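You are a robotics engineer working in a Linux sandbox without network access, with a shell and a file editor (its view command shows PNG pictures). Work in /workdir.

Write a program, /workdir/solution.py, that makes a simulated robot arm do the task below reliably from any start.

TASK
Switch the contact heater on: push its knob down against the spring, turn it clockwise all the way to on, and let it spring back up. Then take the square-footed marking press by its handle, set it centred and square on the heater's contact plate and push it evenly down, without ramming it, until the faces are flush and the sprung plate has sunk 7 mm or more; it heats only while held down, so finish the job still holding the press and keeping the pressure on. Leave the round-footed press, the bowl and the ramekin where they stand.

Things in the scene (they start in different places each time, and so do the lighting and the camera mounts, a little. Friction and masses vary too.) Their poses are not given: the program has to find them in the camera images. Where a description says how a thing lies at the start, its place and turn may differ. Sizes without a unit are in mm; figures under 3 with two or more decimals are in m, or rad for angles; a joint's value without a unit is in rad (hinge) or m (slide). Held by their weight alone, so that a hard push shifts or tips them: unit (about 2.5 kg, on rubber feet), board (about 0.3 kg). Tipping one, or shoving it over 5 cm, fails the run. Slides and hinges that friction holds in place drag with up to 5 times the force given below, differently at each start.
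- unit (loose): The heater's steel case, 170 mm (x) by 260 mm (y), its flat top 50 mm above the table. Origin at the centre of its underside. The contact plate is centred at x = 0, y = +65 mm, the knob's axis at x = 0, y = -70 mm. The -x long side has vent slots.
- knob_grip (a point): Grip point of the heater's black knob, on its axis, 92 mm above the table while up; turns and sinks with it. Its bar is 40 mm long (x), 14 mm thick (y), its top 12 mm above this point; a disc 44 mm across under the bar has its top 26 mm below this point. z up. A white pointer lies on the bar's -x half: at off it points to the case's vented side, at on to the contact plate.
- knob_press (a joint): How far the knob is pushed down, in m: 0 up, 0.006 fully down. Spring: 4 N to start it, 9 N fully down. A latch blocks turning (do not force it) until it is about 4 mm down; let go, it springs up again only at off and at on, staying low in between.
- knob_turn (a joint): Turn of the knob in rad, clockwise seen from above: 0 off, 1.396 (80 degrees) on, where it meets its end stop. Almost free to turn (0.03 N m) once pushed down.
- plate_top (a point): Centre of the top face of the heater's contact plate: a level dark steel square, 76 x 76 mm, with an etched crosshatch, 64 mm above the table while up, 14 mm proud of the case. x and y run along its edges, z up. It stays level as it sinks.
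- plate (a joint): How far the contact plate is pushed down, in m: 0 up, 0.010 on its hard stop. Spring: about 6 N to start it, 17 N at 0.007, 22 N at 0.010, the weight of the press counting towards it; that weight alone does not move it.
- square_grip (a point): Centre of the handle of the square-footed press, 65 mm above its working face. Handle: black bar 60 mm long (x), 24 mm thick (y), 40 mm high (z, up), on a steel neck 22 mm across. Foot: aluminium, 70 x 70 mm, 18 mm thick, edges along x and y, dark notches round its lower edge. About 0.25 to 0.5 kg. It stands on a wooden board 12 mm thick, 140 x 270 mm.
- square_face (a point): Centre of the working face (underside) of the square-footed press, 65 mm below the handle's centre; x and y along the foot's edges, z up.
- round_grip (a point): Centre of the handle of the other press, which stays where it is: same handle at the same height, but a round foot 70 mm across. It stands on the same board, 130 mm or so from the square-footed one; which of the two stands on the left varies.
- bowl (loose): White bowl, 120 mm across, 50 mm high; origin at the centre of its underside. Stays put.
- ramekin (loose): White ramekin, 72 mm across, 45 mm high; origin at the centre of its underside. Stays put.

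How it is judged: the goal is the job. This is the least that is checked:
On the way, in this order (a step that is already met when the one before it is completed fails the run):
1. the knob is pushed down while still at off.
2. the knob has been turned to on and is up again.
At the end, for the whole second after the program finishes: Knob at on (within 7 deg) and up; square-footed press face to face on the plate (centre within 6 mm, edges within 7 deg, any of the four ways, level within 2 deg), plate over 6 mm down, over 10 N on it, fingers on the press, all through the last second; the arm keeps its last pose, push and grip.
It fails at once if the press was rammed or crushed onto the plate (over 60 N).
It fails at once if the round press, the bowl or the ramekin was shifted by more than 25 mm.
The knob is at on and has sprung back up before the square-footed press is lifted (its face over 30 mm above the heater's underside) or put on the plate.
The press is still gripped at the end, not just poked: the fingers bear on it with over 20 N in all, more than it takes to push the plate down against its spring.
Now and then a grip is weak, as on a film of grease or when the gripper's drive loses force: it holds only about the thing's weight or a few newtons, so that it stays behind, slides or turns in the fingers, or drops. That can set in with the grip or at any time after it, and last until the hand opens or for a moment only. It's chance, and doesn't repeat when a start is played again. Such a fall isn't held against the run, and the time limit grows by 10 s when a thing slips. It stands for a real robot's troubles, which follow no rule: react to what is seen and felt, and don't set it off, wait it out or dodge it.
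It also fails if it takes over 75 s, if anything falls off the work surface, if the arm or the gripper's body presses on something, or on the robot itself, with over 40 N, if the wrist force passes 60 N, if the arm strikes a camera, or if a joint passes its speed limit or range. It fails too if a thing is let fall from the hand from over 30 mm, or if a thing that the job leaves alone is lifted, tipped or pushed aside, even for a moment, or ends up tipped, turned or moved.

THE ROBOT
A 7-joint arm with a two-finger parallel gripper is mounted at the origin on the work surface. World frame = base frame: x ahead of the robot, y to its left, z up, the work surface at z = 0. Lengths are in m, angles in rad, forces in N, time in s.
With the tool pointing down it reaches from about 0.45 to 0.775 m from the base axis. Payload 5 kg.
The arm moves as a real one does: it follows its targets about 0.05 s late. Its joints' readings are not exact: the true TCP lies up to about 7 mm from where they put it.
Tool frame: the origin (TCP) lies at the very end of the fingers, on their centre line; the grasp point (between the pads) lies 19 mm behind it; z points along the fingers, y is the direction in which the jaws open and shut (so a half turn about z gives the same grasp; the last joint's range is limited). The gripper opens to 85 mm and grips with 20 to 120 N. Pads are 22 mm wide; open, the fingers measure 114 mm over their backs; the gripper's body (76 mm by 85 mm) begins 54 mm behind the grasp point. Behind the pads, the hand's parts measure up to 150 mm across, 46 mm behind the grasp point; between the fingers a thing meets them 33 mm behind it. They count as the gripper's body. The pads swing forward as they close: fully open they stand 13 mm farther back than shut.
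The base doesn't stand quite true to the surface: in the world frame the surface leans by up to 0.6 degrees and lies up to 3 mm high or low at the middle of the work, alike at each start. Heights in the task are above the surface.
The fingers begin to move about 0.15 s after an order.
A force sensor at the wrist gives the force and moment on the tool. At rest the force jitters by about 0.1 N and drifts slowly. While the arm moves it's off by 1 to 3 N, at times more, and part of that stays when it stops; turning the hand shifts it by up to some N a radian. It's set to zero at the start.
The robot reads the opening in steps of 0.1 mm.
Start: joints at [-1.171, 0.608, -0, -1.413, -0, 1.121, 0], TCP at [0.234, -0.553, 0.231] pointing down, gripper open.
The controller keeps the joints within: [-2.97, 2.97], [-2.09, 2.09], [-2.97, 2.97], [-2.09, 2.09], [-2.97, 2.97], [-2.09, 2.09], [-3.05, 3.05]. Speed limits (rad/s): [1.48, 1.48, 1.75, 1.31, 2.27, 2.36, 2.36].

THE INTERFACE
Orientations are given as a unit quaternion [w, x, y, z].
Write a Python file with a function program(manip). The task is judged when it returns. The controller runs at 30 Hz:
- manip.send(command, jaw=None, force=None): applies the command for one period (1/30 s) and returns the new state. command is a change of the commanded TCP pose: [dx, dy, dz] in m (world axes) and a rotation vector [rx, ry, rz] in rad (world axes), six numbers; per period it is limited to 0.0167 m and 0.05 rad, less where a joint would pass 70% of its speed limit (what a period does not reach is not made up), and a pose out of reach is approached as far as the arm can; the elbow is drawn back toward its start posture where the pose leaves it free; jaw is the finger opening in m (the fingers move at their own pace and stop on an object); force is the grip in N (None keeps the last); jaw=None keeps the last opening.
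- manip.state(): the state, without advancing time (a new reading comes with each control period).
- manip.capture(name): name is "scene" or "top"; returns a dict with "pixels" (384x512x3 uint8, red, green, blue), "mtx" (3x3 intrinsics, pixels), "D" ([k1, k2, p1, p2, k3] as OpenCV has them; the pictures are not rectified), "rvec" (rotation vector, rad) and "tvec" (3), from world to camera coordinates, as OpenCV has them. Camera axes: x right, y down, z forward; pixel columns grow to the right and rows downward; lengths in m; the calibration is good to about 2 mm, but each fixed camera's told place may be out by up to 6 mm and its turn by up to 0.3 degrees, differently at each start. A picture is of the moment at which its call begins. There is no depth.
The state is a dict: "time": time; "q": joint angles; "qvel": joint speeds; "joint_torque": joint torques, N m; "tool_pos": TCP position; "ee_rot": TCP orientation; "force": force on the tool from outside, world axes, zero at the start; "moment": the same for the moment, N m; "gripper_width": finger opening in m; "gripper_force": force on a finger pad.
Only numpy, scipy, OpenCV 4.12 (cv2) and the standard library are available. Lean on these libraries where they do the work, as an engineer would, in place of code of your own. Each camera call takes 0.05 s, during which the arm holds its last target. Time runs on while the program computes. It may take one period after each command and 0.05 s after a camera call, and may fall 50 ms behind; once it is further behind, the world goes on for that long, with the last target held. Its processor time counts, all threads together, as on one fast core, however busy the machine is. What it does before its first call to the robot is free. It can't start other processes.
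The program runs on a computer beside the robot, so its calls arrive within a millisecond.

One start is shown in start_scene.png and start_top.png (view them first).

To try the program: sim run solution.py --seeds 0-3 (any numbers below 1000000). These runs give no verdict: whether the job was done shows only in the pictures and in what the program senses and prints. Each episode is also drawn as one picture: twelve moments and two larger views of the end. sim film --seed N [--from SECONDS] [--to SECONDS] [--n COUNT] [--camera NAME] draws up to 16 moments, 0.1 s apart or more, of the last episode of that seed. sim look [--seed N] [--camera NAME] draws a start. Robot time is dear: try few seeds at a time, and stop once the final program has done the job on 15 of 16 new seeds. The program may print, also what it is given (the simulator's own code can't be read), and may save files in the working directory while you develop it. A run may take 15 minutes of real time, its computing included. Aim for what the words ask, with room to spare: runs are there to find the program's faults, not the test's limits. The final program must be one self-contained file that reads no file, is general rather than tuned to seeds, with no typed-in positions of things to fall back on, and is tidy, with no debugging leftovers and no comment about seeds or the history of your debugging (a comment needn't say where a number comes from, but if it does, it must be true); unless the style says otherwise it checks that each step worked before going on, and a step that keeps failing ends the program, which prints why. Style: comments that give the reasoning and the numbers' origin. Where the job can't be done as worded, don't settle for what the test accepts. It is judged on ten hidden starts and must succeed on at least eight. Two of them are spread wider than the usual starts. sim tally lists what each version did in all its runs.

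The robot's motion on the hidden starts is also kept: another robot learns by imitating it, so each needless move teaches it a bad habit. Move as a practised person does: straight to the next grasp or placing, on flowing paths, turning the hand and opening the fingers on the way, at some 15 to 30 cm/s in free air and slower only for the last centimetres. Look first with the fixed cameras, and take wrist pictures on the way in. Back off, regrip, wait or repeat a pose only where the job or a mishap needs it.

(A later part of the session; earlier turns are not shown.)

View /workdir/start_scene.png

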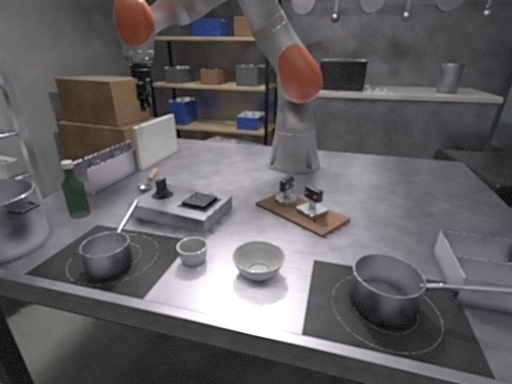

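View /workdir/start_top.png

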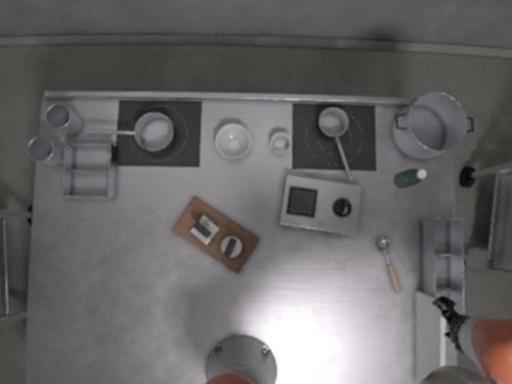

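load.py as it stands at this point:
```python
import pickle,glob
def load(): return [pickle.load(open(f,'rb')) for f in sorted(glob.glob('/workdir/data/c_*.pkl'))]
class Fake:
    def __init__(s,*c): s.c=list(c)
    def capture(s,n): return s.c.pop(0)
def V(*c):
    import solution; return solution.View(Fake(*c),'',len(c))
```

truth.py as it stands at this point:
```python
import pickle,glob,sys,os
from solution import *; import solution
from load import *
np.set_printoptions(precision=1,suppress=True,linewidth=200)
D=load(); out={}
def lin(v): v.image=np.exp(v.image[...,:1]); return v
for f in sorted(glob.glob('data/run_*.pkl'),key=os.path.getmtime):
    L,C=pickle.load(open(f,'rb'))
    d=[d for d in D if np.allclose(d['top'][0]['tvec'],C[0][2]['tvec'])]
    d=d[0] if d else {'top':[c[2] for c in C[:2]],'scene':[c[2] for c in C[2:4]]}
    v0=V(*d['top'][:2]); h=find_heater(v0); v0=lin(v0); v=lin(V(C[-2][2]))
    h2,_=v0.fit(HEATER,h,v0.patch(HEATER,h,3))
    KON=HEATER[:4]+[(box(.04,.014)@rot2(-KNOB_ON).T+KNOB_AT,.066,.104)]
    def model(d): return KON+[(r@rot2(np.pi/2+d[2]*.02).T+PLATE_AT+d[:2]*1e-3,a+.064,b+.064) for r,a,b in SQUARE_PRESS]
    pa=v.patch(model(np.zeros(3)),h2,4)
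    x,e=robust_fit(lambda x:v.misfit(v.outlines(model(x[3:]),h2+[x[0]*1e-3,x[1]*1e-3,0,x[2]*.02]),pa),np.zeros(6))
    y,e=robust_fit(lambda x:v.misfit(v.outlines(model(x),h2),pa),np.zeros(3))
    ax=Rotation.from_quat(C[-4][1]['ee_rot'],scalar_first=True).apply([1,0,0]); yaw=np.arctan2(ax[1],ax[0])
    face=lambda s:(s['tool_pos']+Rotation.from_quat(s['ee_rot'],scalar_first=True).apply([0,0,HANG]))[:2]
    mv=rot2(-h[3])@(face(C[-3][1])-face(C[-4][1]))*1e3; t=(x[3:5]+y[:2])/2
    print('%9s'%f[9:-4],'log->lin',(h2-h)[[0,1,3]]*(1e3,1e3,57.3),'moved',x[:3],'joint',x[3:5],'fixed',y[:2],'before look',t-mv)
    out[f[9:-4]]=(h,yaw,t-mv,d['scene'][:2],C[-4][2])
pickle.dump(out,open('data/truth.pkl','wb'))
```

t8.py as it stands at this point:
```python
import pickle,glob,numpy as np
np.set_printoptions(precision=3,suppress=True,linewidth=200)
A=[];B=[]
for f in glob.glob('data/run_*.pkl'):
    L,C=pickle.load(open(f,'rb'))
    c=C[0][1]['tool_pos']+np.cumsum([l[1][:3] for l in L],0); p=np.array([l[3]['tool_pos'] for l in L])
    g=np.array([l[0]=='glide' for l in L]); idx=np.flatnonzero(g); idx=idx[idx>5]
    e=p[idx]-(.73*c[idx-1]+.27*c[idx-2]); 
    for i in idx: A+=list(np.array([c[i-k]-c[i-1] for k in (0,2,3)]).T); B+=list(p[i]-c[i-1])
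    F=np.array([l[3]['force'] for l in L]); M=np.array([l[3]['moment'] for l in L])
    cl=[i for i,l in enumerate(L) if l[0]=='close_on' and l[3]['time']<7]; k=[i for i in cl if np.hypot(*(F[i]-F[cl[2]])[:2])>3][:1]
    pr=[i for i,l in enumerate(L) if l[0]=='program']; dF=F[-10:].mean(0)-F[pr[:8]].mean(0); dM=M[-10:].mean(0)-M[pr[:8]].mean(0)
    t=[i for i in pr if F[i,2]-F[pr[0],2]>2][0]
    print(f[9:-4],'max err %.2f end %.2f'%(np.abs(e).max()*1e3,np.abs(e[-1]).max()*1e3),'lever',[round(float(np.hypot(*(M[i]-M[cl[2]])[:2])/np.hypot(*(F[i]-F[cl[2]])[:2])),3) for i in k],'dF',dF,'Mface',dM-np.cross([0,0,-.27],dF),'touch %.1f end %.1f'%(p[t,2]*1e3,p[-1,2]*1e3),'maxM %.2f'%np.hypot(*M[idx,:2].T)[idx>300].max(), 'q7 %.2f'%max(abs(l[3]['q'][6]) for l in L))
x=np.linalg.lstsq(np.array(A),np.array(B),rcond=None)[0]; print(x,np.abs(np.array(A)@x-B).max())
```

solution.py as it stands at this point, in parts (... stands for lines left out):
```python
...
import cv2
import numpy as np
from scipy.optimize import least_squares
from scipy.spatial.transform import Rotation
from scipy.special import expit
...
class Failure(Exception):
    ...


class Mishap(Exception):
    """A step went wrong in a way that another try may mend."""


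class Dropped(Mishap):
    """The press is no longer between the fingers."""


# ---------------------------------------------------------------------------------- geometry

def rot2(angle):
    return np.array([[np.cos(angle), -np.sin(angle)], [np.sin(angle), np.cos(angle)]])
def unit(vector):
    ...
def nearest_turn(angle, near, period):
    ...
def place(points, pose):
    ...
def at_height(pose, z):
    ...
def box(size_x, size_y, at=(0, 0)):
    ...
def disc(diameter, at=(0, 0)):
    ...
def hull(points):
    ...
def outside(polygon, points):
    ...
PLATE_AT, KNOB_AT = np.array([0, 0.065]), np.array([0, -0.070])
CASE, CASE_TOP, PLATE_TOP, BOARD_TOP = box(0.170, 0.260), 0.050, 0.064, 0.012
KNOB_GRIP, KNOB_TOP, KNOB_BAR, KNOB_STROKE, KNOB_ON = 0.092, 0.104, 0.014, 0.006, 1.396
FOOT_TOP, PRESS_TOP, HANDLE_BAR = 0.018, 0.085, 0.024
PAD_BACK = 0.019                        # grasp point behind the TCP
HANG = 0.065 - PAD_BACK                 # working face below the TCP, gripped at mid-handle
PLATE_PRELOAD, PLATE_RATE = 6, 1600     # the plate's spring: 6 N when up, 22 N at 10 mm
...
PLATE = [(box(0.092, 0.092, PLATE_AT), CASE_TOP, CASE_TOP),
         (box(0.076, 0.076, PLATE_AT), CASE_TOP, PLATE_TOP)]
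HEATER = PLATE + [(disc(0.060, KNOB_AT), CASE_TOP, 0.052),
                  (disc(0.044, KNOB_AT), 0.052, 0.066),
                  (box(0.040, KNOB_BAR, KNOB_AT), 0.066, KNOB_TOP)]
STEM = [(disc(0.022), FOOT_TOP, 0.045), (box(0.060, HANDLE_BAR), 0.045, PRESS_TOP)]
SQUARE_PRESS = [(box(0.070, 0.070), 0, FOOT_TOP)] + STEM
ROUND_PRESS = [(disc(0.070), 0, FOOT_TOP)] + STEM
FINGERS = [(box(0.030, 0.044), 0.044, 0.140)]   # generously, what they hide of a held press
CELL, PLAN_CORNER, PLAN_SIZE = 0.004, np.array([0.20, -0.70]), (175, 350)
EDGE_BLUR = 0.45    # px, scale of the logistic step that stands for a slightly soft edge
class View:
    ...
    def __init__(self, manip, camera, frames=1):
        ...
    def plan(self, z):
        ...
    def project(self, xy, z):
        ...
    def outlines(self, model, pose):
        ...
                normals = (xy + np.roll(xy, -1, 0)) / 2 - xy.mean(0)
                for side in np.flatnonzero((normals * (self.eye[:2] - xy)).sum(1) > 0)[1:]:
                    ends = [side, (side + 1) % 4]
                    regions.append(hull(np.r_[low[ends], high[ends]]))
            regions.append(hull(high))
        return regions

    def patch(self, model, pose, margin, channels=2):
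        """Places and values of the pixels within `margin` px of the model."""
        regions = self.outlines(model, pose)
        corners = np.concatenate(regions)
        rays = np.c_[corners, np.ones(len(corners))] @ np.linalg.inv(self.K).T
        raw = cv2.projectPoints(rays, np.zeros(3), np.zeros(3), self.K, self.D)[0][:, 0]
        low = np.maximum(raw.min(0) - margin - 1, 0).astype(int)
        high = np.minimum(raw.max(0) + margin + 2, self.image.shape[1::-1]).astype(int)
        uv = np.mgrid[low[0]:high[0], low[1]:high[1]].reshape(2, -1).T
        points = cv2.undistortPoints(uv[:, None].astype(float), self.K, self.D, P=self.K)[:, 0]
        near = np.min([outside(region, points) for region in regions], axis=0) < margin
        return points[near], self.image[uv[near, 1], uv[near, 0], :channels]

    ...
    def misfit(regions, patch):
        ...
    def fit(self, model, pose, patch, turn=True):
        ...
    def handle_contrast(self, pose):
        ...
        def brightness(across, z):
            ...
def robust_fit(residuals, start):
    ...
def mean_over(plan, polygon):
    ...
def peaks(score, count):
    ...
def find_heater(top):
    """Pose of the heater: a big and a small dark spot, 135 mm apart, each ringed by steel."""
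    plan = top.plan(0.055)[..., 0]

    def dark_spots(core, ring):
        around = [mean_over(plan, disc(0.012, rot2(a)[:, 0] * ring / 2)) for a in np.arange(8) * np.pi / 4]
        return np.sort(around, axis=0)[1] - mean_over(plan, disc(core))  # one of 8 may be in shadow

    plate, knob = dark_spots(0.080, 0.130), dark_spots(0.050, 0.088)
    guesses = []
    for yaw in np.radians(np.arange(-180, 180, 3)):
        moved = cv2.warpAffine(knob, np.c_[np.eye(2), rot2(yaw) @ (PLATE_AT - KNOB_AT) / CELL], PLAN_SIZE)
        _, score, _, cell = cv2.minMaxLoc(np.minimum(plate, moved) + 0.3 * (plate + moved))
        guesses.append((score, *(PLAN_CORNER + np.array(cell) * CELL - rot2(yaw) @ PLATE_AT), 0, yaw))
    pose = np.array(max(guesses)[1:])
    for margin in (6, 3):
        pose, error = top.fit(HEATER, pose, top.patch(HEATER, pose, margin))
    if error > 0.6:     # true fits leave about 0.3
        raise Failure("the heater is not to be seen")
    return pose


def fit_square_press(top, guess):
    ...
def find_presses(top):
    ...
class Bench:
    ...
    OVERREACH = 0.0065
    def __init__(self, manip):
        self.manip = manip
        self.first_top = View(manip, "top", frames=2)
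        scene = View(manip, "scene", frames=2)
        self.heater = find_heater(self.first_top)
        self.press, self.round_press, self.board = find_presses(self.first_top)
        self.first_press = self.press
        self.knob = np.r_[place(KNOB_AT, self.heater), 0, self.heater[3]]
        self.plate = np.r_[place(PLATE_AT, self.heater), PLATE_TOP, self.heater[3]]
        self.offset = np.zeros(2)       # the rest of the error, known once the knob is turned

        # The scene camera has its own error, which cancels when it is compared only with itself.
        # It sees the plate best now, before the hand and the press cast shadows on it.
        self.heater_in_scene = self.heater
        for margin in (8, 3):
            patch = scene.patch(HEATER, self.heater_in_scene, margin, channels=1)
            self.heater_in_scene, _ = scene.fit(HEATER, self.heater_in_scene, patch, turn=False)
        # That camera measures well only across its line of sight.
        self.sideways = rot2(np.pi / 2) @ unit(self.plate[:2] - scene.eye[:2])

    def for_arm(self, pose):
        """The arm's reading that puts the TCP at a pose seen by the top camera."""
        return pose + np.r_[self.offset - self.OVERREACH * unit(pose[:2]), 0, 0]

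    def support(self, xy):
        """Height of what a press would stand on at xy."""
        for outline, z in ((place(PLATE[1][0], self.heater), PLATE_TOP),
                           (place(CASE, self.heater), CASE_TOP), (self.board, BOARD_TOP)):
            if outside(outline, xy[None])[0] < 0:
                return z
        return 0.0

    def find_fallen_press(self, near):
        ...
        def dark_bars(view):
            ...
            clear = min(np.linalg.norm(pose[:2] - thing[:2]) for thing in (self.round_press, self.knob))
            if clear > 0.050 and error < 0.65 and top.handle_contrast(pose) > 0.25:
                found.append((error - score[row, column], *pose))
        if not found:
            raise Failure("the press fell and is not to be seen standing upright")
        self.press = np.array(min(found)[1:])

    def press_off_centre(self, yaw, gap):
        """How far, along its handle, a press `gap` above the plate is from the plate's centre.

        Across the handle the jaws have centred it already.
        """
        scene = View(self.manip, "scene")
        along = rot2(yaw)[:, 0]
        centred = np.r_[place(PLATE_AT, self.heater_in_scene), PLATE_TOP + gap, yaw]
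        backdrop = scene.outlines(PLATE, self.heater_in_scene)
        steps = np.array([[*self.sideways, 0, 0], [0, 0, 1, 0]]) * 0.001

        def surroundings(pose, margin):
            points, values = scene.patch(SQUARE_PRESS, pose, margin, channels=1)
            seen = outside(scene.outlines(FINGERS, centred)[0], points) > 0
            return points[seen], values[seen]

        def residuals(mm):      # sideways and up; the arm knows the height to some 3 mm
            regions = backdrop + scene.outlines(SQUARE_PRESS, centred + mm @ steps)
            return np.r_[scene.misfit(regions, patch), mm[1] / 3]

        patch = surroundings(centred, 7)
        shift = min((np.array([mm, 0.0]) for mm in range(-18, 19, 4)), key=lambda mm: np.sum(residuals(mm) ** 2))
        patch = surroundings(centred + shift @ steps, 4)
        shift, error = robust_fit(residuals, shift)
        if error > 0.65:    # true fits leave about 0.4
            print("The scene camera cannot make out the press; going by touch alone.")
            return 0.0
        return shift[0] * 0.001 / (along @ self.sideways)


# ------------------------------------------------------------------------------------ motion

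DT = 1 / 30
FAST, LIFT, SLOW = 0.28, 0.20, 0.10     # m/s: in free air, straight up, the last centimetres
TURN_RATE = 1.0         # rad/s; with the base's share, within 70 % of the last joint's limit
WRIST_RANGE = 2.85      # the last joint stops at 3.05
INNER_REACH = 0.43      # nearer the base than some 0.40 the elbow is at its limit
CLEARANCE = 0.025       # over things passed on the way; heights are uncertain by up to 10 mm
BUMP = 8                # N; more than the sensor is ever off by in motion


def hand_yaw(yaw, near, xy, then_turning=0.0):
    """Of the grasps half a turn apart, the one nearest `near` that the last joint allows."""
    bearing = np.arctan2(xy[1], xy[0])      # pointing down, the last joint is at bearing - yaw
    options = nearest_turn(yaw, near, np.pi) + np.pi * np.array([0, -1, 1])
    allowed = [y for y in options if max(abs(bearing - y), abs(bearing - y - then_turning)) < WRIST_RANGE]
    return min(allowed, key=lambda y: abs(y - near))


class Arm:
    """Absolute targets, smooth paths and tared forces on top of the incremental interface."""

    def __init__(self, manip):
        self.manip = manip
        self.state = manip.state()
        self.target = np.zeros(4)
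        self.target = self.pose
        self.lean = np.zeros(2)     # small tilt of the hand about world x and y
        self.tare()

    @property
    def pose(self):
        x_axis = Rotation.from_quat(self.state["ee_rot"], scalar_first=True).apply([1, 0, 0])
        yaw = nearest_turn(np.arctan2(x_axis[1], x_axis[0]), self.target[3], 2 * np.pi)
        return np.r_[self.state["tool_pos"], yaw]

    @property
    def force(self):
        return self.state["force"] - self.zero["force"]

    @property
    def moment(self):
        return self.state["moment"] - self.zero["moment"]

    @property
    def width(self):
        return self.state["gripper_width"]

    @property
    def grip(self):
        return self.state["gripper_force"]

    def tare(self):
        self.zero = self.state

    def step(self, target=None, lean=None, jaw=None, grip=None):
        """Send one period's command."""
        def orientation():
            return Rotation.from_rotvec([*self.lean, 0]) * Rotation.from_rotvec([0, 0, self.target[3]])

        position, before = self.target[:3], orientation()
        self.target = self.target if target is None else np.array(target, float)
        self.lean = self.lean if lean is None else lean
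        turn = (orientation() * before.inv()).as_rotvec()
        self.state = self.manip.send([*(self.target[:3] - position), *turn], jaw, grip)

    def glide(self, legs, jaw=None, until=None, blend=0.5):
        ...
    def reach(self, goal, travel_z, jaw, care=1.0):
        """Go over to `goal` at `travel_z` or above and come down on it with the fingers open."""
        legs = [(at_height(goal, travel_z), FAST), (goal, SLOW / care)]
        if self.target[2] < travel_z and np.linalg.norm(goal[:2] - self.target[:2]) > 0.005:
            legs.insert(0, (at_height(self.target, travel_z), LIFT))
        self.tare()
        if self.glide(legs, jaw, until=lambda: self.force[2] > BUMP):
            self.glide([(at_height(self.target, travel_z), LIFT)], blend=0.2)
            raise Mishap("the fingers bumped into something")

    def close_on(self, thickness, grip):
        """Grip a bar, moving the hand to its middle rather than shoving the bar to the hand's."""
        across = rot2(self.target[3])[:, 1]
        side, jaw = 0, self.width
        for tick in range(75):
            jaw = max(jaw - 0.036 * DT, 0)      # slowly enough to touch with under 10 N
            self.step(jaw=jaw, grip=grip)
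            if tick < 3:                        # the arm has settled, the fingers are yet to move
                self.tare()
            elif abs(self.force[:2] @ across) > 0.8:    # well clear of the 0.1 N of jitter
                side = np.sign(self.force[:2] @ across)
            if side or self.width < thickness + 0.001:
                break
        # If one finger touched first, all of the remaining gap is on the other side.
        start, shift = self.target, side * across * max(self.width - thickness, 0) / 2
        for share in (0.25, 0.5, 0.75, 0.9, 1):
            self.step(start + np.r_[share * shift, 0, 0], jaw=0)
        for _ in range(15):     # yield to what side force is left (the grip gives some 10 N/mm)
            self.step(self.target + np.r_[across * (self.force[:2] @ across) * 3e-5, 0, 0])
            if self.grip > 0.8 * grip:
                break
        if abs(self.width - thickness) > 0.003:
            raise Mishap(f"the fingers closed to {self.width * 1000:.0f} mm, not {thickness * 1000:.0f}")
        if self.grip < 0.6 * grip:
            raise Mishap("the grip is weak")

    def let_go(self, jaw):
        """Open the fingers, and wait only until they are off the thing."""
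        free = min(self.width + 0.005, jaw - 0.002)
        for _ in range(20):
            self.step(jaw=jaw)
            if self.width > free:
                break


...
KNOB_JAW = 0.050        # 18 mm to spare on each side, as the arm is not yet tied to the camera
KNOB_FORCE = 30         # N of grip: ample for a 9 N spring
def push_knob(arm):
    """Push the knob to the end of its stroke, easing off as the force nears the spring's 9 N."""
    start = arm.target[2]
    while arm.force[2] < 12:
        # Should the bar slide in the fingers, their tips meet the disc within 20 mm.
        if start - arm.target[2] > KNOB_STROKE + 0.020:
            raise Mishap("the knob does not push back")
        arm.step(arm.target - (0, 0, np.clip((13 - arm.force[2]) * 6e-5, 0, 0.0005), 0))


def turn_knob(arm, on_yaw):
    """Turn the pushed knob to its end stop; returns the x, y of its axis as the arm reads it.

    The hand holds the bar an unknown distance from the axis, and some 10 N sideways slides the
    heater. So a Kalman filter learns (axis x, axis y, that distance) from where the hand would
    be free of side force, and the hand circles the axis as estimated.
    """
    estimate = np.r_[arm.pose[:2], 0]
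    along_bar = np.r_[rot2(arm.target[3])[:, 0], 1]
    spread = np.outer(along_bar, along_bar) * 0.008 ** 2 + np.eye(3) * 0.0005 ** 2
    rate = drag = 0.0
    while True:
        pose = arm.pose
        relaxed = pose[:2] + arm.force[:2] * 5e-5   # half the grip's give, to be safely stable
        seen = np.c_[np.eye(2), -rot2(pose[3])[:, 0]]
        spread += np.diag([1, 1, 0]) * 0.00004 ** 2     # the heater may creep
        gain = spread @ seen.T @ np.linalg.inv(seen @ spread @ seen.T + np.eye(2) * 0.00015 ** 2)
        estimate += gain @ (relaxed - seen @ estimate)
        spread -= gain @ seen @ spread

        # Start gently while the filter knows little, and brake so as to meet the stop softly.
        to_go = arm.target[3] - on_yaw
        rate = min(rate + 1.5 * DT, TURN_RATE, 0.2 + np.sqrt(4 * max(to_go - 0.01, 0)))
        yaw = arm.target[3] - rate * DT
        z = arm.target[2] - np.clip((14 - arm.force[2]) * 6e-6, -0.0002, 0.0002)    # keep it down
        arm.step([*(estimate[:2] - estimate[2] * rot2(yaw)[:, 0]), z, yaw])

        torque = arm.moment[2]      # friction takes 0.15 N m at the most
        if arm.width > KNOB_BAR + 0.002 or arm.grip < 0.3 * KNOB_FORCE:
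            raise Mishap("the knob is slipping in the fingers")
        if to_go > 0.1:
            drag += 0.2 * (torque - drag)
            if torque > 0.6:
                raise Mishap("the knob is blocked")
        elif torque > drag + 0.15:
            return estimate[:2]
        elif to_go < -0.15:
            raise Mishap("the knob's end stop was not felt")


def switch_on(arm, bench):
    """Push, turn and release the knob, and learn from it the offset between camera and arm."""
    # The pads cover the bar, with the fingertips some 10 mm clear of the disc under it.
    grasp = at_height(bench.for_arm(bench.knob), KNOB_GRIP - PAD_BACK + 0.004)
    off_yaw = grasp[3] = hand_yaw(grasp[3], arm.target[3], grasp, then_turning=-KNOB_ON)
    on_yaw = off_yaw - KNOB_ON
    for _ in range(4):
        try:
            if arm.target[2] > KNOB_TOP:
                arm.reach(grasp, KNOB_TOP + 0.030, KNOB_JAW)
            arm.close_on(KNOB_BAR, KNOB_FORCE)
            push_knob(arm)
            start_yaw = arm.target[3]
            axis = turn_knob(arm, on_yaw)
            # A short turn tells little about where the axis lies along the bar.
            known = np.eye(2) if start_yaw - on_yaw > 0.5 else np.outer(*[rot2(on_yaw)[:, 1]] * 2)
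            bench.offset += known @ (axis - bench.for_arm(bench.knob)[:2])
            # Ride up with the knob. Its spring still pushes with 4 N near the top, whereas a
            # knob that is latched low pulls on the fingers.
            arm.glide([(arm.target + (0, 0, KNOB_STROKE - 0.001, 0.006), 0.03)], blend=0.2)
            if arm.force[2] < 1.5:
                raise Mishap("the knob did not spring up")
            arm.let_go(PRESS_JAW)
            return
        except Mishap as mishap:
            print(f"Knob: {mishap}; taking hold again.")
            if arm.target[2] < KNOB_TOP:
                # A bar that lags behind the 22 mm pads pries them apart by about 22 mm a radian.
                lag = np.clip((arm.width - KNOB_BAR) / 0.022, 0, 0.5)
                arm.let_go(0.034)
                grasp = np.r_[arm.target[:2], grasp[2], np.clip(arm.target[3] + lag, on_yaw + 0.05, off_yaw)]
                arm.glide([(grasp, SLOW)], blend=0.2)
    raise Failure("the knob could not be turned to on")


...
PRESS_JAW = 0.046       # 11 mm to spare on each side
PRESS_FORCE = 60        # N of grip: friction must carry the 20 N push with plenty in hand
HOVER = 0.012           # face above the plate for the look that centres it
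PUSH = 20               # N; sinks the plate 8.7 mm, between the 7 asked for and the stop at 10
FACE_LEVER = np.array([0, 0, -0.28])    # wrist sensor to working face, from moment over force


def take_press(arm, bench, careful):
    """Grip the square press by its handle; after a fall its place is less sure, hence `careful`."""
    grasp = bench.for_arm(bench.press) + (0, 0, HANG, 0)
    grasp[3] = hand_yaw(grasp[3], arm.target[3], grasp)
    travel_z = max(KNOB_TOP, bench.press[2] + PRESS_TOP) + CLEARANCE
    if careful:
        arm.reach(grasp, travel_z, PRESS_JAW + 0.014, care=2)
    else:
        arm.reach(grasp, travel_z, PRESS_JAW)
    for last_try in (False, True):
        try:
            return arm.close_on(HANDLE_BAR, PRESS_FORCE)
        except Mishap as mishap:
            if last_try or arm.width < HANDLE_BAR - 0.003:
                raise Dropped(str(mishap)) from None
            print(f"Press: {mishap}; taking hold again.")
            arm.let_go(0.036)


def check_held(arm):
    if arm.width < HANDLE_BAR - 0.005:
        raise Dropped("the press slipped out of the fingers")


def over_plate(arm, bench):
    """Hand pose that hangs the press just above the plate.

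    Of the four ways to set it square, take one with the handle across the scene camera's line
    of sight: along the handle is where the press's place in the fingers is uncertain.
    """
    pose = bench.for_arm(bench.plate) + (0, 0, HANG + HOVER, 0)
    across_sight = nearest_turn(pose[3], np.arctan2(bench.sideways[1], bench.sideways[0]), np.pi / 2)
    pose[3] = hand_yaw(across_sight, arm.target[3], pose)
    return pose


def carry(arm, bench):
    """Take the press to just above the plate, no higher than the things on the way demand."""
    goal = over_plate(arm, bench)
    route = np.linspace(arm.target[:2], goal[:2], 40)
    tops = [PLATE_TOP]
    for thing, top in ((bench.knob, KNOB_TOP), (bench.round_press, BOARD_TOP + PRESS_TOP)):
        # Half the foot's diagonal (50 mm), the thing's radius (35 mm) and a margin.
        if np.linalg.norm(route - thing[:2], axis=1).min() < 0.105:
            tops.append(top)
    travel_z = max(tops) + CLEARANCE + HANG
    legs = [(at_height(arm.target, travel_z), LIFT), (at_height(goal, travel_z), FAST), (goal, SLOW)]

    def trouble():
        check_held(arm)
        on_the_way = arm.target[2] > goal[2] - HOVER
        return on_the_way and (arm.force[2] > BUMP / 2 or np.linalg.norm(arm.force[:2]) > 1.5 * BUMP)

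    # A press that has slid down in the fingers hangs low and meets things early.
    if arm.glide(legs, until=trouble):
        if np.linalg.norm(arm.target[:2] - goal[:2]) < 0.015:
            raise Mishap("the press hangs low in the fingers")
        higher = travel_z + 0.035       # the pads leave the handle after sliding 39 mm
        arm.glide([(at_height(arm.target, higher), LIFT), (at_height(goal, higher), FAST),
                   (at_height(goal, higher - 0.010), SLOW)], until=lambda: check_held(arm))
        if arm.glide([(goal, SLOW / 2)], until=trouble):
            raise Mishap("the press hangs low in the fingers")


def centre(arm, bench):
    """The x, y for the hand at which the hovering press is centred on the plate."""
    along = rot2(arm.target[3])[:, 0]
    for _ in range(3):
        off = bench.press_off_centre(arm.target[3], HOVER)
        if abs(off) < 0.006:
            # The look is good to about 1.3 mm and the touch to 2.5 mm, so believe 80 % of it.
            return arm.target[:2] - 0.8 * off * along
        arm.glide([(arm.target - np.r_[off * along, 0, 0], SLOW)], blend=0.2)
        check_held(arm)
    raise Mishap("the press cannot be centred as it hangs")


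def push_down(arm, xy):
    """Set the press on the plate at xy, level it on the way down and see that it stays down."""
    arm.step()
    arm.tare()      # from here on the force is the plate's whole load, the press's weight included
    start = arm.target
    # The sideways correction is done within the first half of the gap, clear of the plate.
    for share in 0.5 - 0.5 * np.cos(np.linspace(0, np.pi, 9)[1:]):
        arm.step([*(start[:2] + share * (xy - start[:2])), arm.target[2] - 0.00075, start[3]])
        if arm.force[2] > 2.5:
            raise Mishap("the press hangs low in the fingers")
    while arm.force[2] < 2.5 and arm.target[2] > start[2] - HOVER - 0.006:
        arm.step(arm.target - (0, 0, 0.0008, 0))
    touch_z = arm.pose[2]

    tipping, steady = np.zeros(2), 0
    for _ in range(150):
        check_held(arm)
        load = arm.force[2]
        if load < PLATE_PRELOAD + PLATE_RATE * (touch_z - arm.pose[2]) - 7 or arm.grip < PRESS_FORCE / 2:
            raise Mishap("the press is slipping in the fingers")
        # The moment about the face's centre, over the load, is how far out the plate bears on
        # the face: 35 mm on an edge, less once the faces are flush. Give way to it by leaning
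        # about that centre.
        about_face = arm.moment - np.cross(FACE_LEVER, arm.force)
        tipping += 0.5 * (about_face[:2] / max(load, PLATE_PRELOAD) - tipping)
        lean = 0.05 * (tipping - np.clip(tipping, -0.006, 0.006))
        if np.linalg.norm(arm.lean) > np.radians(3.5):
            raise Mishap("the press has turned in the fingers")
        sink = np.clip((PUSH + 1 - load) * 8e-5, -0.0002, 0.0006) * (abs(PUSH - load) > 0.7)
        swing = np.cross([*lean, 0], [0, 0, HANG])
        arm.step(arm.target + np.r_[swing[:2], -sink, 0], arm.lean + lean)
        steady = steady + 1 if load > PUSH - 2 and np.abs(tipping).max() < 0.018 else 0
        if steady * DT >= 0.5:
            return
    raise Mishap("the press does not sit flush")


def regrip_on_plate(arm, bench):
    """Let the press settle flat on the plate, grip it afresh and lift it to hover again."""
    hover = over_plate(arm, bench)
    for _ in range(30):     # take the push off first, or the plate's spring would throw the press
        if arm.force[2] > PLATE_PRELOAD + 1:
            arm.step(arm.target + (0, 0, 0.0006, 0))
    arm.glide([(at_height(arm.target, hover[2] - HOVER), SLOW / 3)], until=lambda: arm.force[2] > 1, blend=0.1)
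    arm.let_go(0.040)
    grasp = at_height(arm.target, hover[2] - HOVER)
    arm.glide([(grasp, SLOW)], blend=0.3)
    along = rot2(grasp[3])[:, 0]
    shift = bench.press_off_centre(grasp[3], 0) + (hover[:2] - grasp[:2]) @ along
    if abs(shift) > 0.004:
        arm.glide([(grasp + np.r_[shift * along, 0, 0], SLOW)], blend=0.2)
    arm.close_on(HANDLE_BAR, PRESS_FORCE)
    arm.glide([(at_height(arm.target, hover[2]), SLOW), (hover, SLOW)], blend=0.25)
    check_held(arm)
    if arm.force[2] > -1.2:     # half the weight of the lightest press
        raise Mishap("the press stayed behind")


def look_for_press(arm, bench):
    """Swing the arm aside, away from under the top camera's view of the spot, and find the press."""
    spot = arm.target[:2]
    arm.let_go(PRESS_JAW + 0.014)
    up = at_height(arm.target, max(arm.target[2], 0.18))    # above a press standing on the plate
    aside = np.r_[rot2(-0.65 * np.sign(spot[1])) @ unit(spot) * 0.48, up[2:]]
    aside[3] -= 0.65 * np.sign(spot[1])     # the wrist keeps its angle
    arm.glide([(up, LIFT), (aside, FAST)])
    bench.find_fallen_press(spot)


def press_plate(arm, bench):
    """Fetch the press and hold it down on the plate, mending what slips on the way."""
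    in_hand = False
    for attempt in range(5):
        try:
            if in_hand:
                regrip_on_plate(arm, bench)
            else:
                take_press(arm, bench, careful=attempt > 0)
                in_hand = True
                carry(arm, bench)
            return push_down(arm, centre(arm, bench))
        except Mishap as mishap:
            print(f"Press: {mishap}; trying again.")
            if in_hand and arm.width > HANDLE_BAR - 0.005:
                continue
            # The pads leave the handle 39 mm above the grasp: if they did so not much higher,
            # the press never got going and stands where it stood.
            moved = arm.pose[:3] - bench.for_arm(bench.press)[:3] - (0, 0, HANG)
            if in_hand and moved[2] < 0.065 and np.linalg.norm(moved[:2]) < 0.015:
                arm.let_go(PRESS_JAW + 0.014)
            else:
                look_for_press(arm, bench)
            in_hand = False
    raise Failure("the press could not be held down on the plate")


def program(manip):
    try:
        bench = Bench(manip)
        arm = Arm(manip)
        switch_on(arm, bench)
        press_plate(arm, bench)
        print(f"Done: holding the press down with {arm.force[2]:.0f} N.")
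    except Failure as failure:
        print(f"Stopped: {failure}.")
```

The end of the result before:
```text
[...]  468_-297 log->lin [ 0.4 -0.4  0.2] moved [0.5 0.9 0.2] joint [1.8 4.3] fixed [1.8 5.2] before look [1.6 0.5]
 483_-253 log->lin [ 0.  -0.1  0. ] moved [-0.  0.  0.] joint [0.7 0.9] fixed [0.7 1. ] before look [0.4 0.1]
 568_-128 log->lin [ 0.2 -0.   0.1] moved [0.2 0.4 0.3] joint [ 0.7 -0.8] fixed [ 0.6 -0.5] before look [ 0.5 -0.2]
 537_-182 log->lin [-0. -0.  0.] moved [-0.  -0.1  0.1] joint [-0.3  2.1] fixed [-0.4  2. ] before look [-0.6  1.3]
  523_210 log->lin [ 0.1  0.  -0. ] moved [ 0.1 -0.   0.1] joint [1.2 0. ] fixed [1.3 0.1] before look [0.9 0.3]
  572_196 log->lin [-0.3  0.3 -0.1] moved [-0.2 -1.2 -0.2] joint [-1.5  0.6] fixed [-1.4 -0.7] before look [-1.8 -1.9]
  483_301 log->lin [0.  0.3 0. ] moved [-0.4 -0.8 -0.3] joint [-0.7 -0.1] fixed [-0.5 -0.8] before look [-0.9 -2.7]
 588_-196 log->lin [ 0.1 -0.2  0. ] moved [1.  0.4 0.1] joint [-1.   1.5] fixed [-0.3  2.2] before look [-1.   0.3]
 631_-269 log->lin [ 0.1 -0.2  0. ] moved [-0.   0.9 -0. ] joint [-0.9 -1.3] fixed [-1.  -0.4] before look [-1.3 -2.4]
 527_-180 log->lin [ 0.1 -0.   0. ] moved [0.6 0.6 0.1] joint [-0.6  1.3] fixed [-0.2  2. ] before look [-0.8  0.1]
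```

```bash
cd /workdir; cat > t10.py <<'E'
import pickle,sys
from solution import *; import solution as S
from load import *
from multiprocessing import Pool
np.set_printoptions(precision=1,suppress=True,linewidth=220)
TR=pickle.load(open('data/truth.pkl','rb'))
def run(cfg):
    g,blur,hm,pm,joint=cfg; S.EDGE_BLUR=blur; E=[];X=[];Q=[]
    H={'all':HEATER,'plate':PLATE}[hm]
    P={'std':SQUARE_PRESS,'small':[(box(.069,.069),0.002,.018),STEM[0],(box(.058,.022),.046,.084)],'foot':SQUARE_PRESS[:2]}[pm]
    def tf(v):
        if g: v.image=np.exp(v.image[...,:1]*g)
        return v
    for k,(h,yaw,t,s0,s1) in TR.items():
        s0=tf(V(*s0)); s1=tf(V(s1)); hs=h
        for m,mod in ((8,HEATER),(3,H)): hs,e0=s0.fit(mod,hs,s0.patch(mod,hs,m,1),False)
        pl=place(PLATE_AT,hs); side=rot2(np.pi/2)@unit(pl-s0.eye[:2]); cen=np.r_[pl,.076,yaw]; steps=np.array([[*side,0,0],[0,0,1,0]])*1e-3
        def sur(pose,m,mod):
            p,v=s1.patch(mod,pose,m,1); ok=outside(s1.outlines(FINGERS,cen)[0],p)>0; return p[ok],v[ok]
        bd=s1.outlines(PLATE,hs)
        res=lambda mm:np.r_[s1.misfit(bd+s1.outlines(P,cen+mm@steps),pa),mm[1]/3]
        pa=sur(cen,7,P); x=min((np.array([a,0.]) for a in range(-18,19,4)),key=lambda m:np.sum(res(m)**2))
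        pa=sur(cen+x@steps,4,P); x,e=robust_fit(res,x)
        if joint:
            pa=sur(cen+x@steps,4,P+[(box(.092,.092),-.026,-.026)])
            r2=lambda m:np.r_[s1.misfit(s1.outlines(PLATE,hs+m[2:]@steps)+s1.outlines(P,cen+(m[:2]+m[2:])@steps),pa),m[1]/3]
            x,e=robust_fit(r2,np.r_[x,0,0])
        tr=(rot2(h[3])@t)@side; E.append(x[0]-tr); X.append(tr); Q.append((e0,e))
    E=np.array(E); return '%s mean %.2f sd %.2f truth sd %.1f q %s %s'%(cfg,E.mean(),E.std(),np.std(X),np.max(Q,0)*100,E)
cf=[(0,.45,'all','std',0),(1,.45,'all','std',0),(.5,.45,'all','std',0),(1,.6,'all','std',0),(1,.45,'plate','std',0),(1,.6,'plate','std',0),(1,.5,'all','small',0),(1,.5,'plate','small',0),(1,.5,'plate','foot',0),(1,.5,'all','std',1),(1,.5,'all','small',1),(.5,.5,'plate','small',0)]
for r in Pool(4).map(run,cf): print(r)
E
OMP_NUM_THREADS=1 python3 t10.py
```

```text
(0, 0.45, 'all', 'std', 0) mean 0.96 sd 1.22 truth sd 1.8 q [51.6 64.1] [ 2.2  0.7  2.1 -0.3  0.8  1.2  0.8  0.9  2.8 -0.3 -1.   3.5  1.1 -0.8  2.4 -0.4  0.1 -0.3  2.2  0.6  2. ]
(1, 0.45, 'all', 'std', 0) mean 1.03 sd 1.15 truth sd 1.8 q [50.9 60.7] [ 2.1  1.2  2.6 -0.4  1.7  1.3  0.2  0.7  3.4 -0.1 -0.9  1.6  1.6 -0.8  2.1  0.   0.6 -0.5  1.5  1.6  2. ]
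(0.5, 0.45, 'all', 'std', 0) mean 1.01 sd 1.14 truth sd 1.8 q [50.7 55.2] [ 2.2  0.9  2.5 -0.3  1.1  1.2  0.7  0.8  3.1 -0.2 -1.   2.3  1.4 -0.8  2.3 -0.1  0.4 -0.4  1.7  1.2  2.1]
(1, 0.6, 'all', 'std', 0) mean 1.23 sd 1.41 truth sd 1.8 q [51.7 59.6] [ 2.7  1.7  3.  -0.5  1.3  1.7 -0.2  0.5  3.7 -0.2 -1.   2.7  1.9 -0.8  2.5 -0.1  0.6 -0.5  1.6  2.1  3.1]
(1, 0.45, 'plate', 'std', 0) mean 0.69 sd 1.35 truth sd 1.8 q [45.9 60.3] [ 2.2  1.4  1.9 -0.6  1.2  1.4 -1.8 -0.5  2.5  0.3 -0.7  1.7  1.3 -1.7  1.9 -0.9  0.7 -1.1  1.6  1.9  1.9]
(1, 0.6, 'plate', 'std', 0) mean 0.93 sd 1.67 truth sd 1.8 q [46.3 57.6] [ 3.   2.1  2.1 -0.7  0.9  2.  -2.3 -0.7  2.8  0.3 -0.9  2.6  1.7 -1.7  2.3 -0.9  0.8 -1.2  2.   2.5  2.8]
(1, 0.5, 'all', 'small', 0) mean 0.95 sd 1.11 truth sd 1.8 q [51.1 58.4] [ 2.3  1.   2.5 -0.2  2.   1.4  0.3  0.2  3.2  0.1 -0.9  1.3  1.6 -0.5  2.3 -0.2  0.7 -0.3  0.3  0.8  2.1]
(1, 0.5, 'plate', 'small', 0) mean 0.60 sd 1.31 truth sd 1.8 q [46.  58.7] [ 2.5  1.3  1.7 -0.4  1.4  1.6 -1.8 -1.1  2.3  0.5 -0.9  1.3  1.3 -1.4  2.  -1.1  0.9 -1.   0.5  1.3  1.9]
(1, 0.5, 'plate', 'foot', 0) mean 1.11 sd 1.49 truth sd 1.8 q [46.  49.5] [ 3.   1.9  1.8  0.1  3.4  2.  -2.7  0.7  2.7  1.5 -0.3  0.8  3.1 -0.9  2.1 -0.1  0.5  0.4 -0.6  2.1  1.9]
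(1, 0.5, 'all', 'std', 1) mean 0.83 sd 2.57 truth sd 1.8 q [51.1 54.8] [ 1.5 -1.   0.4 -0.6 -1.4  1.5  1.3 -1.5  1.1 -1.  -2.1  5.  -0.8 -0.3  0.7  0.3 -1.7 -1.3  4.6  5.   7.6]
(1, 0.5, 'all', 'small', 1) mean 0.69 sd 2.35 truth sd 1.8 q [51.1 51.1] [ 1.5 -1.4  0.1 -0.3 -0.8  1.7  1.5 -1.9  0.8 -0.8 -2.2  4.3 -0.9 -0.   0.8  0.1 -1.6 -1.1  3.3  4.   7.4]
(0.5, 0.5, 'plate', 'small', 0) mean 0.62 sd 1.28 truth sd 1.8 q [46.9 58.3] [ 2.6  1.3  1.6 -0.4  1.1  1.5 -1.1 -1.2  2.1  0.3 -1.1  1.6  1.2 -1.3  2.3 -1.1  0.6 -0.9  0.9  1.3  1.9]
```

```bash
cd /workdir; python3 - <<'E'
import pickle,glob,numpy as np
for f in glob.glob('data/run_*.pkl'):
    L,C=pickle.load(open(f,'rb')); g=[l[3]['gripper_force'] for l in L if l[0] in('glide','push_down') and .022<l[3]['gripper_width']<.024 and l[3]['gripper_force']>0]; k=[l[3]['gripper_force'] for l in L if l[0] in('turn_knob','push_knob')]
    if k: print(f[9:-4],'press %.0f-%.0f knob %.0f-%.0f'%(min(g),max(g),min(k),max(k)),end=' | ')
s=open('solution.py').read()
def rep(a,b):
    global s
    assert s.count(a)==1,a
    s=s.replace(a,b)
def between(a,b,new):
    global s
    i=s.index(a); j=s.index(b,i); s=s[:i]+new+s[j:]
rep('''    def patch(self, model, pose, margin, channels=2):
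        """Places and values of the pixels within `margin` px of the model."""''','''    def patch(self, model, pose, margin, grey=False):
        """Places and values of the pixels within `margin` px of the model.

        `grey` gives the root of the brightness alone, for things with no wood about them: it
        biases their edges less than the logarithm does.
        """''')
rep('''        return points[near], self.image[uv[near, 1], uv[near, 0], :channels]''','''        values = self.image[uv[near, 1], uv[near, 0]]
        return points[near], np.exp(values[:, :1] / 2) if grey else values''')
s=s.replace('channels=1','grey=True')
rep('top.patch(HEATER, pose, margin))','top.patch(HEATER, pose, margin, grey=True))')
between('    def press_off_centre','        centred =','''    def press_off_centre(self, yaw, gap):
        """How far `sideways` from the plate's centre a press is that hangs `gap` above it."""
        scene = View(self.manip, "scene")
''')
rep('''        if error > 0.65:    # true fits leave about 0.4''','''        if error > 0.7:     # true fits leave 0.35 to 0.55''')
rep('return shift[0] * 0.001 / (along @ self.sideways)','return shift[0] * 0.001')
rep('''    def support(self, xy):''','''    def learn_knob_axis(self, xy, direction=None):
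        """The knob's axis was felt at this arm reading (if given, along `direction` only)."""
        error = xy - self.for_arm(self.knob)[:2]
        self.offset += error if direction is None else direction * (direction @ error)

    def support(self, xy):''')
rep('''TURN_RATE = 1.0         # rad/s; with the base's share, within 70 % of the last joint's limit''','''TURN_RATE = 1.2         # rad/s; leaves room for the base's share under the last joint's 1.65''')
rep('rate + 1.5 * DT, TURN_RATE,','rate + 1.5 * DT, 1.0,')
rep('''    def tare(self):''','''    @property
    def grip_is_weak(self):
        """A sound grip reads at least 95 % of its order; one that slides reads far less."""
        return self.state["gripper_force"] < 0.7 * self.grip

    def tare(self):''')
rep('''    @property
    def grip(self):
        return self.state["gripper_force"]

''','')
rep('''        self.tare()

    @property
    def pose''','''        self.grip = 20              # N, as last ordered
        self.tare()

    @property
    def pose''')
rep('def step(self, target=None, lean=None, jaw=None, grip=None):','def step(self, target=None, lean=None, jaw=None):')
rep('*turn], jaw, grip)','*turn], jaw, self.grip)')
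rep('''        side, jaw = 0, self.width
''','''        side, jaw, self.grip = 0, self.width, grip
''')
rep('self.step(jaw=jaw, grip=grip)','self.step(jaw=jaw)')
rep('''            if self.grip > 0.8 * grip:
''','''            if not self.grip_is_weak:
''')
between('        if abs(self.width - thickness) > 0.003:','    def let_go','''        self.check_grip(thickness)

    def check_grip(self, thickness):
        if self.width < thickness - 0.005:
            raise Dropped("there is nothing between the fingers")
        if self.width > thickness + 0.002:
            raise Mishap("the bar is askew in the fingers")
        if self.grip_is_weak:
            raise Mishap("the grip is weak")

''')
rep('"""The press is no longer between the fingers."""','"""The fingers have closed on nothing."""')
rep('''(13 - arm.force[2]) * 6e-5, 0, 0.0005), 0))
''','''(13 - arm.force[2]) * 6e-5, 0, 0.0005), 0))
        arm.check_grip(KNOB_BAR)
''')
rep('''        torque = arm.moment[2]      # friction takes 0.15 N m at the most
        if arm.width > KNOB_BAR + 0.002 or arm.grip < 0.3 * KNOB_FORCE:
            raise Mishap("the knob is slipping in the fingers")
''','''        arm.check_grip(KNOB_BAR)
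        torque = arm.moment[2]      # friction takes 0.15 N m at the most
''')
between('    for _ in range(4):\n        try:','            # Ride up','''    for attempt in range(5):
        try:
            if arm.target[2] > KNOB_TOP:    # not there yet, or backed off from a bump
                arm.reach(grasp, KNOB_TOP + 0.030, KNOB_JAW if attempt == 0 else KNOB_JAW + 0.025)
            arm.close_on(KNOB_BAR, KNOB_FORCE)
            bench.learn_knob_axis(arm.pose[:2], rot2(arm.target[3])[:, 1])
            push_knob(arm)
            short_turn = arm.target[3] - on_yaw < 0.5   # tells little about the axis along the bar
            bench.learn_knob_axis(turn_knob(arm, on_yaw), rot2(on_yaw)[:, 1] if short_turn else None)
''')
between('def take_press','def over_plate','''def take_press(arm, bench, after_mishap):
    """Bring the open fingers down round the square press's handle."""
    grasp = bench.for_arm(bench.press) + (0, 0, HANG, 0)
    grasp[3] = hand_yaw(grasp[3], arm.target[3], grasp)
    travel_z = max(KNOB_TOP, bench.press[2] + PRESS_TOP) + CLEARANCE
    if after_mishap:    # its place is less sure now
        arm.reach(grasp, travel_z, PRESS_JAW + 0.014, care=2)
    else:
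        arm.reach(grasp, travel_z, PRESS_JAW)


def check_not_dropped(arm):
    if arm.width < HANDLE_BAR - 0.005:
        raise Dropped("it slipped out of the fingers")


''')
between('def carry(','def push_down','''def carry(arm, bench):
    """Take the press to just above the plate, no higher than the things on the way demand."""
    start, goal = arm.target, over_plate(arm, bench)
    route = np.linspace(start[:2], goal[:2], 40)
    tops = [PLATE_TOP]
    for thing, top in ((bench.knob, KNOB_TOP), (bench.round_press, BOARD_TOP + PRESS_TOP)):
        # Half the foot's diagonal (50 mm), the thing's radius (35 mm) and a margin.
        if np.linalg.norm(route - thing[:2], axis=1).min() < 0.105:
            tops.append(top)
    on_plate = np.linalg.norm(start[:2] - goal[:2]) < NEAR
    travel_z = goal[2] if on_plate else max(tops) + CLEARANCE + HANG

    def bumped():
        check_not_dropped(arm)
        # While the press is still over its place it can be put straight back. Farther on, the
        # plate is the next safe place, so a weak grip is dealt with there.
        if np.linalg.norm(arm.target[:2] - start[:2]) < NEAR:
            arm.check_grip(HANDLE_BAR)
            return False
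        return arm.force[2] > BUMP / 2 or np.linalg.norm(arm.force[:2]) > 1.5 * BUMP

    # A press that has slid down in the fingers, by at most 39 mm, meets things early. It comes
    # down slowly enough to stop within the plate's travel.
    for z in (travel_z, travel_z + 0.040):
        if not arm.glide([(at_height(arm.target, z), LIFT), (at_height(goal, z), FAST), (goal, 0.08)],
                         until=bumped):
            return
        if np.linalg.norm(arm.target[:2] - goal[:2]) < NEAR:
            raise Mishap("it hangs low in the fingers")
        arm.glide([(arm.target + (0, 0, 0.010, 0), SLOW)], blend=0.1)
    raise Failure("the way to the plate is blocked")


def centre(arm, bench):
    """The x, y for the hand at which the hovering press is centred on the plate."""
    axes = rot2(arm.target[3])
    for _ in range(3):
        arm.check_grip(HANDLE_BAR)
        off = bench.press_off_centre(arm.target[3], HOVER)
        if abs(off) < 0.006:
            # Weigh the look against the touch. Measured from above, the look is good to about
            # 1.5 mm, the touch to about 2 mm along the handle and 1.3 mm across it.
            touch = axes @ np.diag([0.002, 0.0013]) ** 2 @ axes.T @ bench.sideways
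            return arm.target[:2] - off * touch / (bench.sideways @ touch + 0.0015 ** 2)
        # So much is no mere error: the press is off-centre in the fingers. Move and look again.
        arm.glide([(arm.target - np.r_[axes[:, 0] * off / (axes[:, 0] @ bench.sideways), 0, 0], SLOW)],
                  blend=0.2)
    raise Mishap("it cannot be centred as it hangs")


''')
rep('''        check_held(arm)
        load = arm.force[2]
        if load < PLATE_PRELOAD + PLATE_RATE * (touch_z - arm.pose[2]) - 7 or arm.grip < PRESS_FORCE / 2:
            raise Mishap("the press is slipping in the fingers")''','''        arm.check_grip(HANDLE_BAR)
        load = arm.force[2]
        if load < PLATE_PRELOAD + PLATE_RATE * (touch_z - arm.pose[2]) - 7:     # 4 mm lost
            raise Mishap("it slides up in the fingers")''')
rep('raise Mishap("the press hangs low in the fingers")','raise Mishap("it hangs low in the fingers")')
rep('"the press has turned in the fingers"','"it has turned in the fingers"')
rep('"the press does not sit flush"','"it does not sit flush"')
between('def regrip_on_plate','def look_for_press','''def set_down(arm, bench):
    """Stand the press on what is under it and open the fingers round it, ready for a new grip."""
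    hover = over_plate(arm, bench)
    on_plate = np.linalg.norm(arm.target[:2] - hover[:2]) < 2 * NEAR
    grasp = at_height(arm.target, (PLATE_TOP if on_plate else bench.press[2]) + HANG)
    for _ in range(25):     # take any push off first, or the plate's spring would throw the press
        if arm.force[2] > PLATE_PRELOAD + 1:
            arm.step(arm.target + (0, 0, 0.0006, 0))
    speed = 0.0
    while arm.force[2] < 2.5 and arm.target[2] > grasp[2]:
        # A weak grip gives way on landing; a sound one does not, and the arm is very stiff.
        speed = min(speed + DT, LIFT if arm.grip_is_weak else 0.015)
        arm.step(at_height(arm.target, max(arm.target[2] - speed * DT, grasp[2])))
        check_not_dropped(arm)
    arm.let_go(0.038)
    arm.glide([(grasp, SLOW)], blend=0.2)
    if on_plate:    # a press that hung askew settles somewhere else along its handle
        along = rot2(grasp[3])[:, 0]
        shift = ((bench.press_off_centre(grasp[3], 0) + (hover - grasp)[:2] @ bench.sideways)
                 / (along @ bench.sideways))
        if abs(shift) > 0.005:
            arm.glide([(grasp + np.r_[shift * along, 0, 0], SLOW)], blend=0.2)


''')
between('def press_plate','def program','''def press_plate(arm, bench):
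    """Fetch the press and hold it down on the plate, mending what slips on the way."""
    in_fingers = False
    for attempt in range(7):
        try:
            if in_fingers:
                set_down(arm, bench)
            else:
                if attempt > 0:
                    look_for_press(arm, bench)
                take_press(arm, bench, after_mishap=attempt > 0)
                in_fingers = True
            arm.close_on(HANDLE_BAR, PRESS_FORCE)
            carry(arm, bench)
            push_down(arm, centre(arm, bench))
            return
        except Mishap as mishap:
            print(f"Press: {mishap}.")
            in_fingers = in_fingers and not isinstance(mishap, Dropped)
    raise Failure("the press could not be held down on the plate")


''')
rep('print(f"Knob: {mishap}; taking hold again.")','print(f"Knob: {mishap}.")')
rep('''PUSH = 20 ''','''NEAR = 0.015            # closer than this, the hand counts as over a place
PUSH = 20 ''')
open('solution.py','w').write(s)
E
cat > fault.py <<'E'
import sys; sys.path.insert(0,'/workdir')
import numpy as np, dev, solution as S, json
PLAN=json.load(open('/workdir/plan.json'))
class F(dev.Spy):
    n=0; left=0; done=False
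    def fault(s,names,c,jaw,force):
        if not hasattr(s,'p'):
            h=S.find_heater(__import__('load').V(s.C[0][2])); s.p=min(PLAN,key=lambda p:np.hypot(p[0]-h[0]*1e3,p[1]-h[1]*1e3)); print('fault',s.p)
        _,_,where,tick,dur,w=s.p
        if where in names and not s.done:
            s.n+=1
            if s.n==tick: s.left=dur+1; s.done=True; print('inject at %.1f'%s.m.state()['time'],s.m.state()['tool_pos']*1e3)
        if s.left:
            if jaw: s.left=0; return c,jaw,force
            s.left-=1; jaw=w if s.left else 0
        return c,jaw,force
def program(m): dev.program(m,F)
E
cat > plan.json <<'E'
[[469,219,"carry",42,8,0.03],[589,-178,"turn_knob",22,12,0.02],[452,190,"push_down",22,14,0.0245],[491,-299,"carry",5,8,0.026],[569,249,"carry",45,2,0.0245],[460,-105,"carry",35,8,0.03]]
E
sim run fault.py --seeds 0-5 | grep -v -e printed
```

```text
483_-253 press 58-62 knob 34-37 | 572_196 press 58-61 knob 34-37 | 523_210 press 59-62 knob 34-38 | 534_201 press 58-61 knob 29-32 | 483_301 press 7-61 knob 29-33 | 469_219 press 59-62 knob 34-37 | 631_-269 press 14-62 knob 34-36 | 589_-178 press 58-61 knob 37-39 | 588_-196 press 58-61 knob 34-37 | 568_-128 press 58-62 knob 35-38 | 468_-297 press 33-68 knob 35-38 | 537_-182 press 58-61 knob 34-37 | 452_190 press 58-61 knob 34-37 | 527_-180 press 59-62 knob 36-39 | seed 0: ran (20.27 s, 1.02 s of it while the program computed)
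  peaks (forces smoothed over 0.04 s; joint_speed as a share of its limit): {'wrist_N': 22.92, 'joint_speed': 0.62}
    fault [469, 219, 'carry', 42, 8, 0.03]
    inject at 13.7 [597.4 -16.4 174.9]
    Press: it slipped out of the fingers.
    Stopped: the press fell and is not to be seen standing upright.
    key 469_220 T 17.0 offset [-4.9 -2.8] lean [0. 0.] F [ 0.2 -0.7  0.1] cop [1736.8  428.2] z 180.0
seed 1: ran (21.19 s, 0.42 s of it while the program computed)
  peaks (forces smoothed over 0.04 s; joint_speed as a share of its limit): {'wrist_N': 19.88, 'joint_speed': 0.49}
    fault [589, -178, 'turn_knob', 22, 12, 0.02]
    inject at 5.5 [ 605.5 -254.8   70.8]
    Knob: the grip is weak.
    t 15.8 look -1.9
    Done: holding the press down with 20 N.
    key 589_-178 T 17.4 offset [  4. -11.] lean [0.4 0.5] F [-4.1  1.  19.6] cop [-0.9 -6. ] z 101.2
seed 2: ran (23.15 s, 0.48 s of it while the program computed)
  peaks (forces smoothed over 0.04 s; joint_speed as a share of its limit): {'wrist_N': 24.52, 'joint_speed': 0.54}
    fault [452, 190, 'push_down', 22, 14, 0.0245]
    t 15.1 look 3.6
    inject at 15.8 [458.3 250.5 108. ]
    Press: the grip is weak.
    t 16.5 look 0.7
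    t 17.8 look 3.6
    Done: holding the press down with 20 N.
    key 453_190 T 19.4 offset [-5.3 -2.1] lean [0.2 0.3] F [-3.7 -1.  19.9] cop [-0.8 -2.5] z 101.5
seed 3: ran (20.21 s, 0.44 s of it while the program computed)
  peaks (forces smoothed over 0.04 s; joint_speed as a share of its limit): {'wrist_N': 20.08, 'joint_speed': 0.47}
    fault [491, -299, 'carry', 5, 8, 0.026]
    inject at 11.2 [519.6  73.4  58.5]
    Press: the grip is weak.
    t 14.9 look -0.8
    Done: holding the press down with 20 N.
    key 491_-299 T 16.5 offset [-0.5  3.1] lean [-0.6  0.8] F [-3.3 -0.2 20. ] cop [-0.  -2.1] z 101.8
seed 4: ran (22.75 s, 0.5 s of it while the program computed)
  peaks (forces smoothed over 0.04 s; joint_speed as a share of its limit): {'wrist_N': 20.09, 'joint_speed': 0.7}
    fault [569, 249, 'carry', 45, 2, 0.0245]
    inject at 13.8 [553.4 101.4 174.8]
    Press: it hangs low in the fingers.
    t 15.9 look 2.1
    t 17.2 look 1.9
    Done: holding the press down with 20 N.
    key 569_249 T 18.8 offset [ 3.2 -0.3] lean [0.2 0.4] F [-3.7 -1.5 19.9] cop [ 4.6 -3.7] z 101.5
seed 5: stopped at 17.78 s: the force at the wrist passed 60 N (17.78 s, 1.14 s of it while the program computed)
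  peaks (forces smoothed over 0.04 s; joint_speed as a share of its limit): {'wrist_N': 60.91, 'joint_speed': 0.61}
    fault [460, -105, 'carry', 35, 8, 0.03]
    inject at 12.2 [457.6  43.7 134.9]
    Press: it slipped out of the fingers.
    t 15.7 fallen at [ 470.4   84.9   12.  2733.4]
seed 0 drawn, picture: /workdir/pics/film_49_0.png
seed 1 drawn, picture: /workdir/pics/film_49_1.png
seed 2 drawn, picture: /workdir/pics/film_49_2.png
seed 3 drawn, picture: /workdir/pics/film_49_3.png
seed 4 drawn, picture: /workdir/pics/film_49_4.png
seed 5 drawn, picture: /workdir/pics/film_49_5.png
6 run
```

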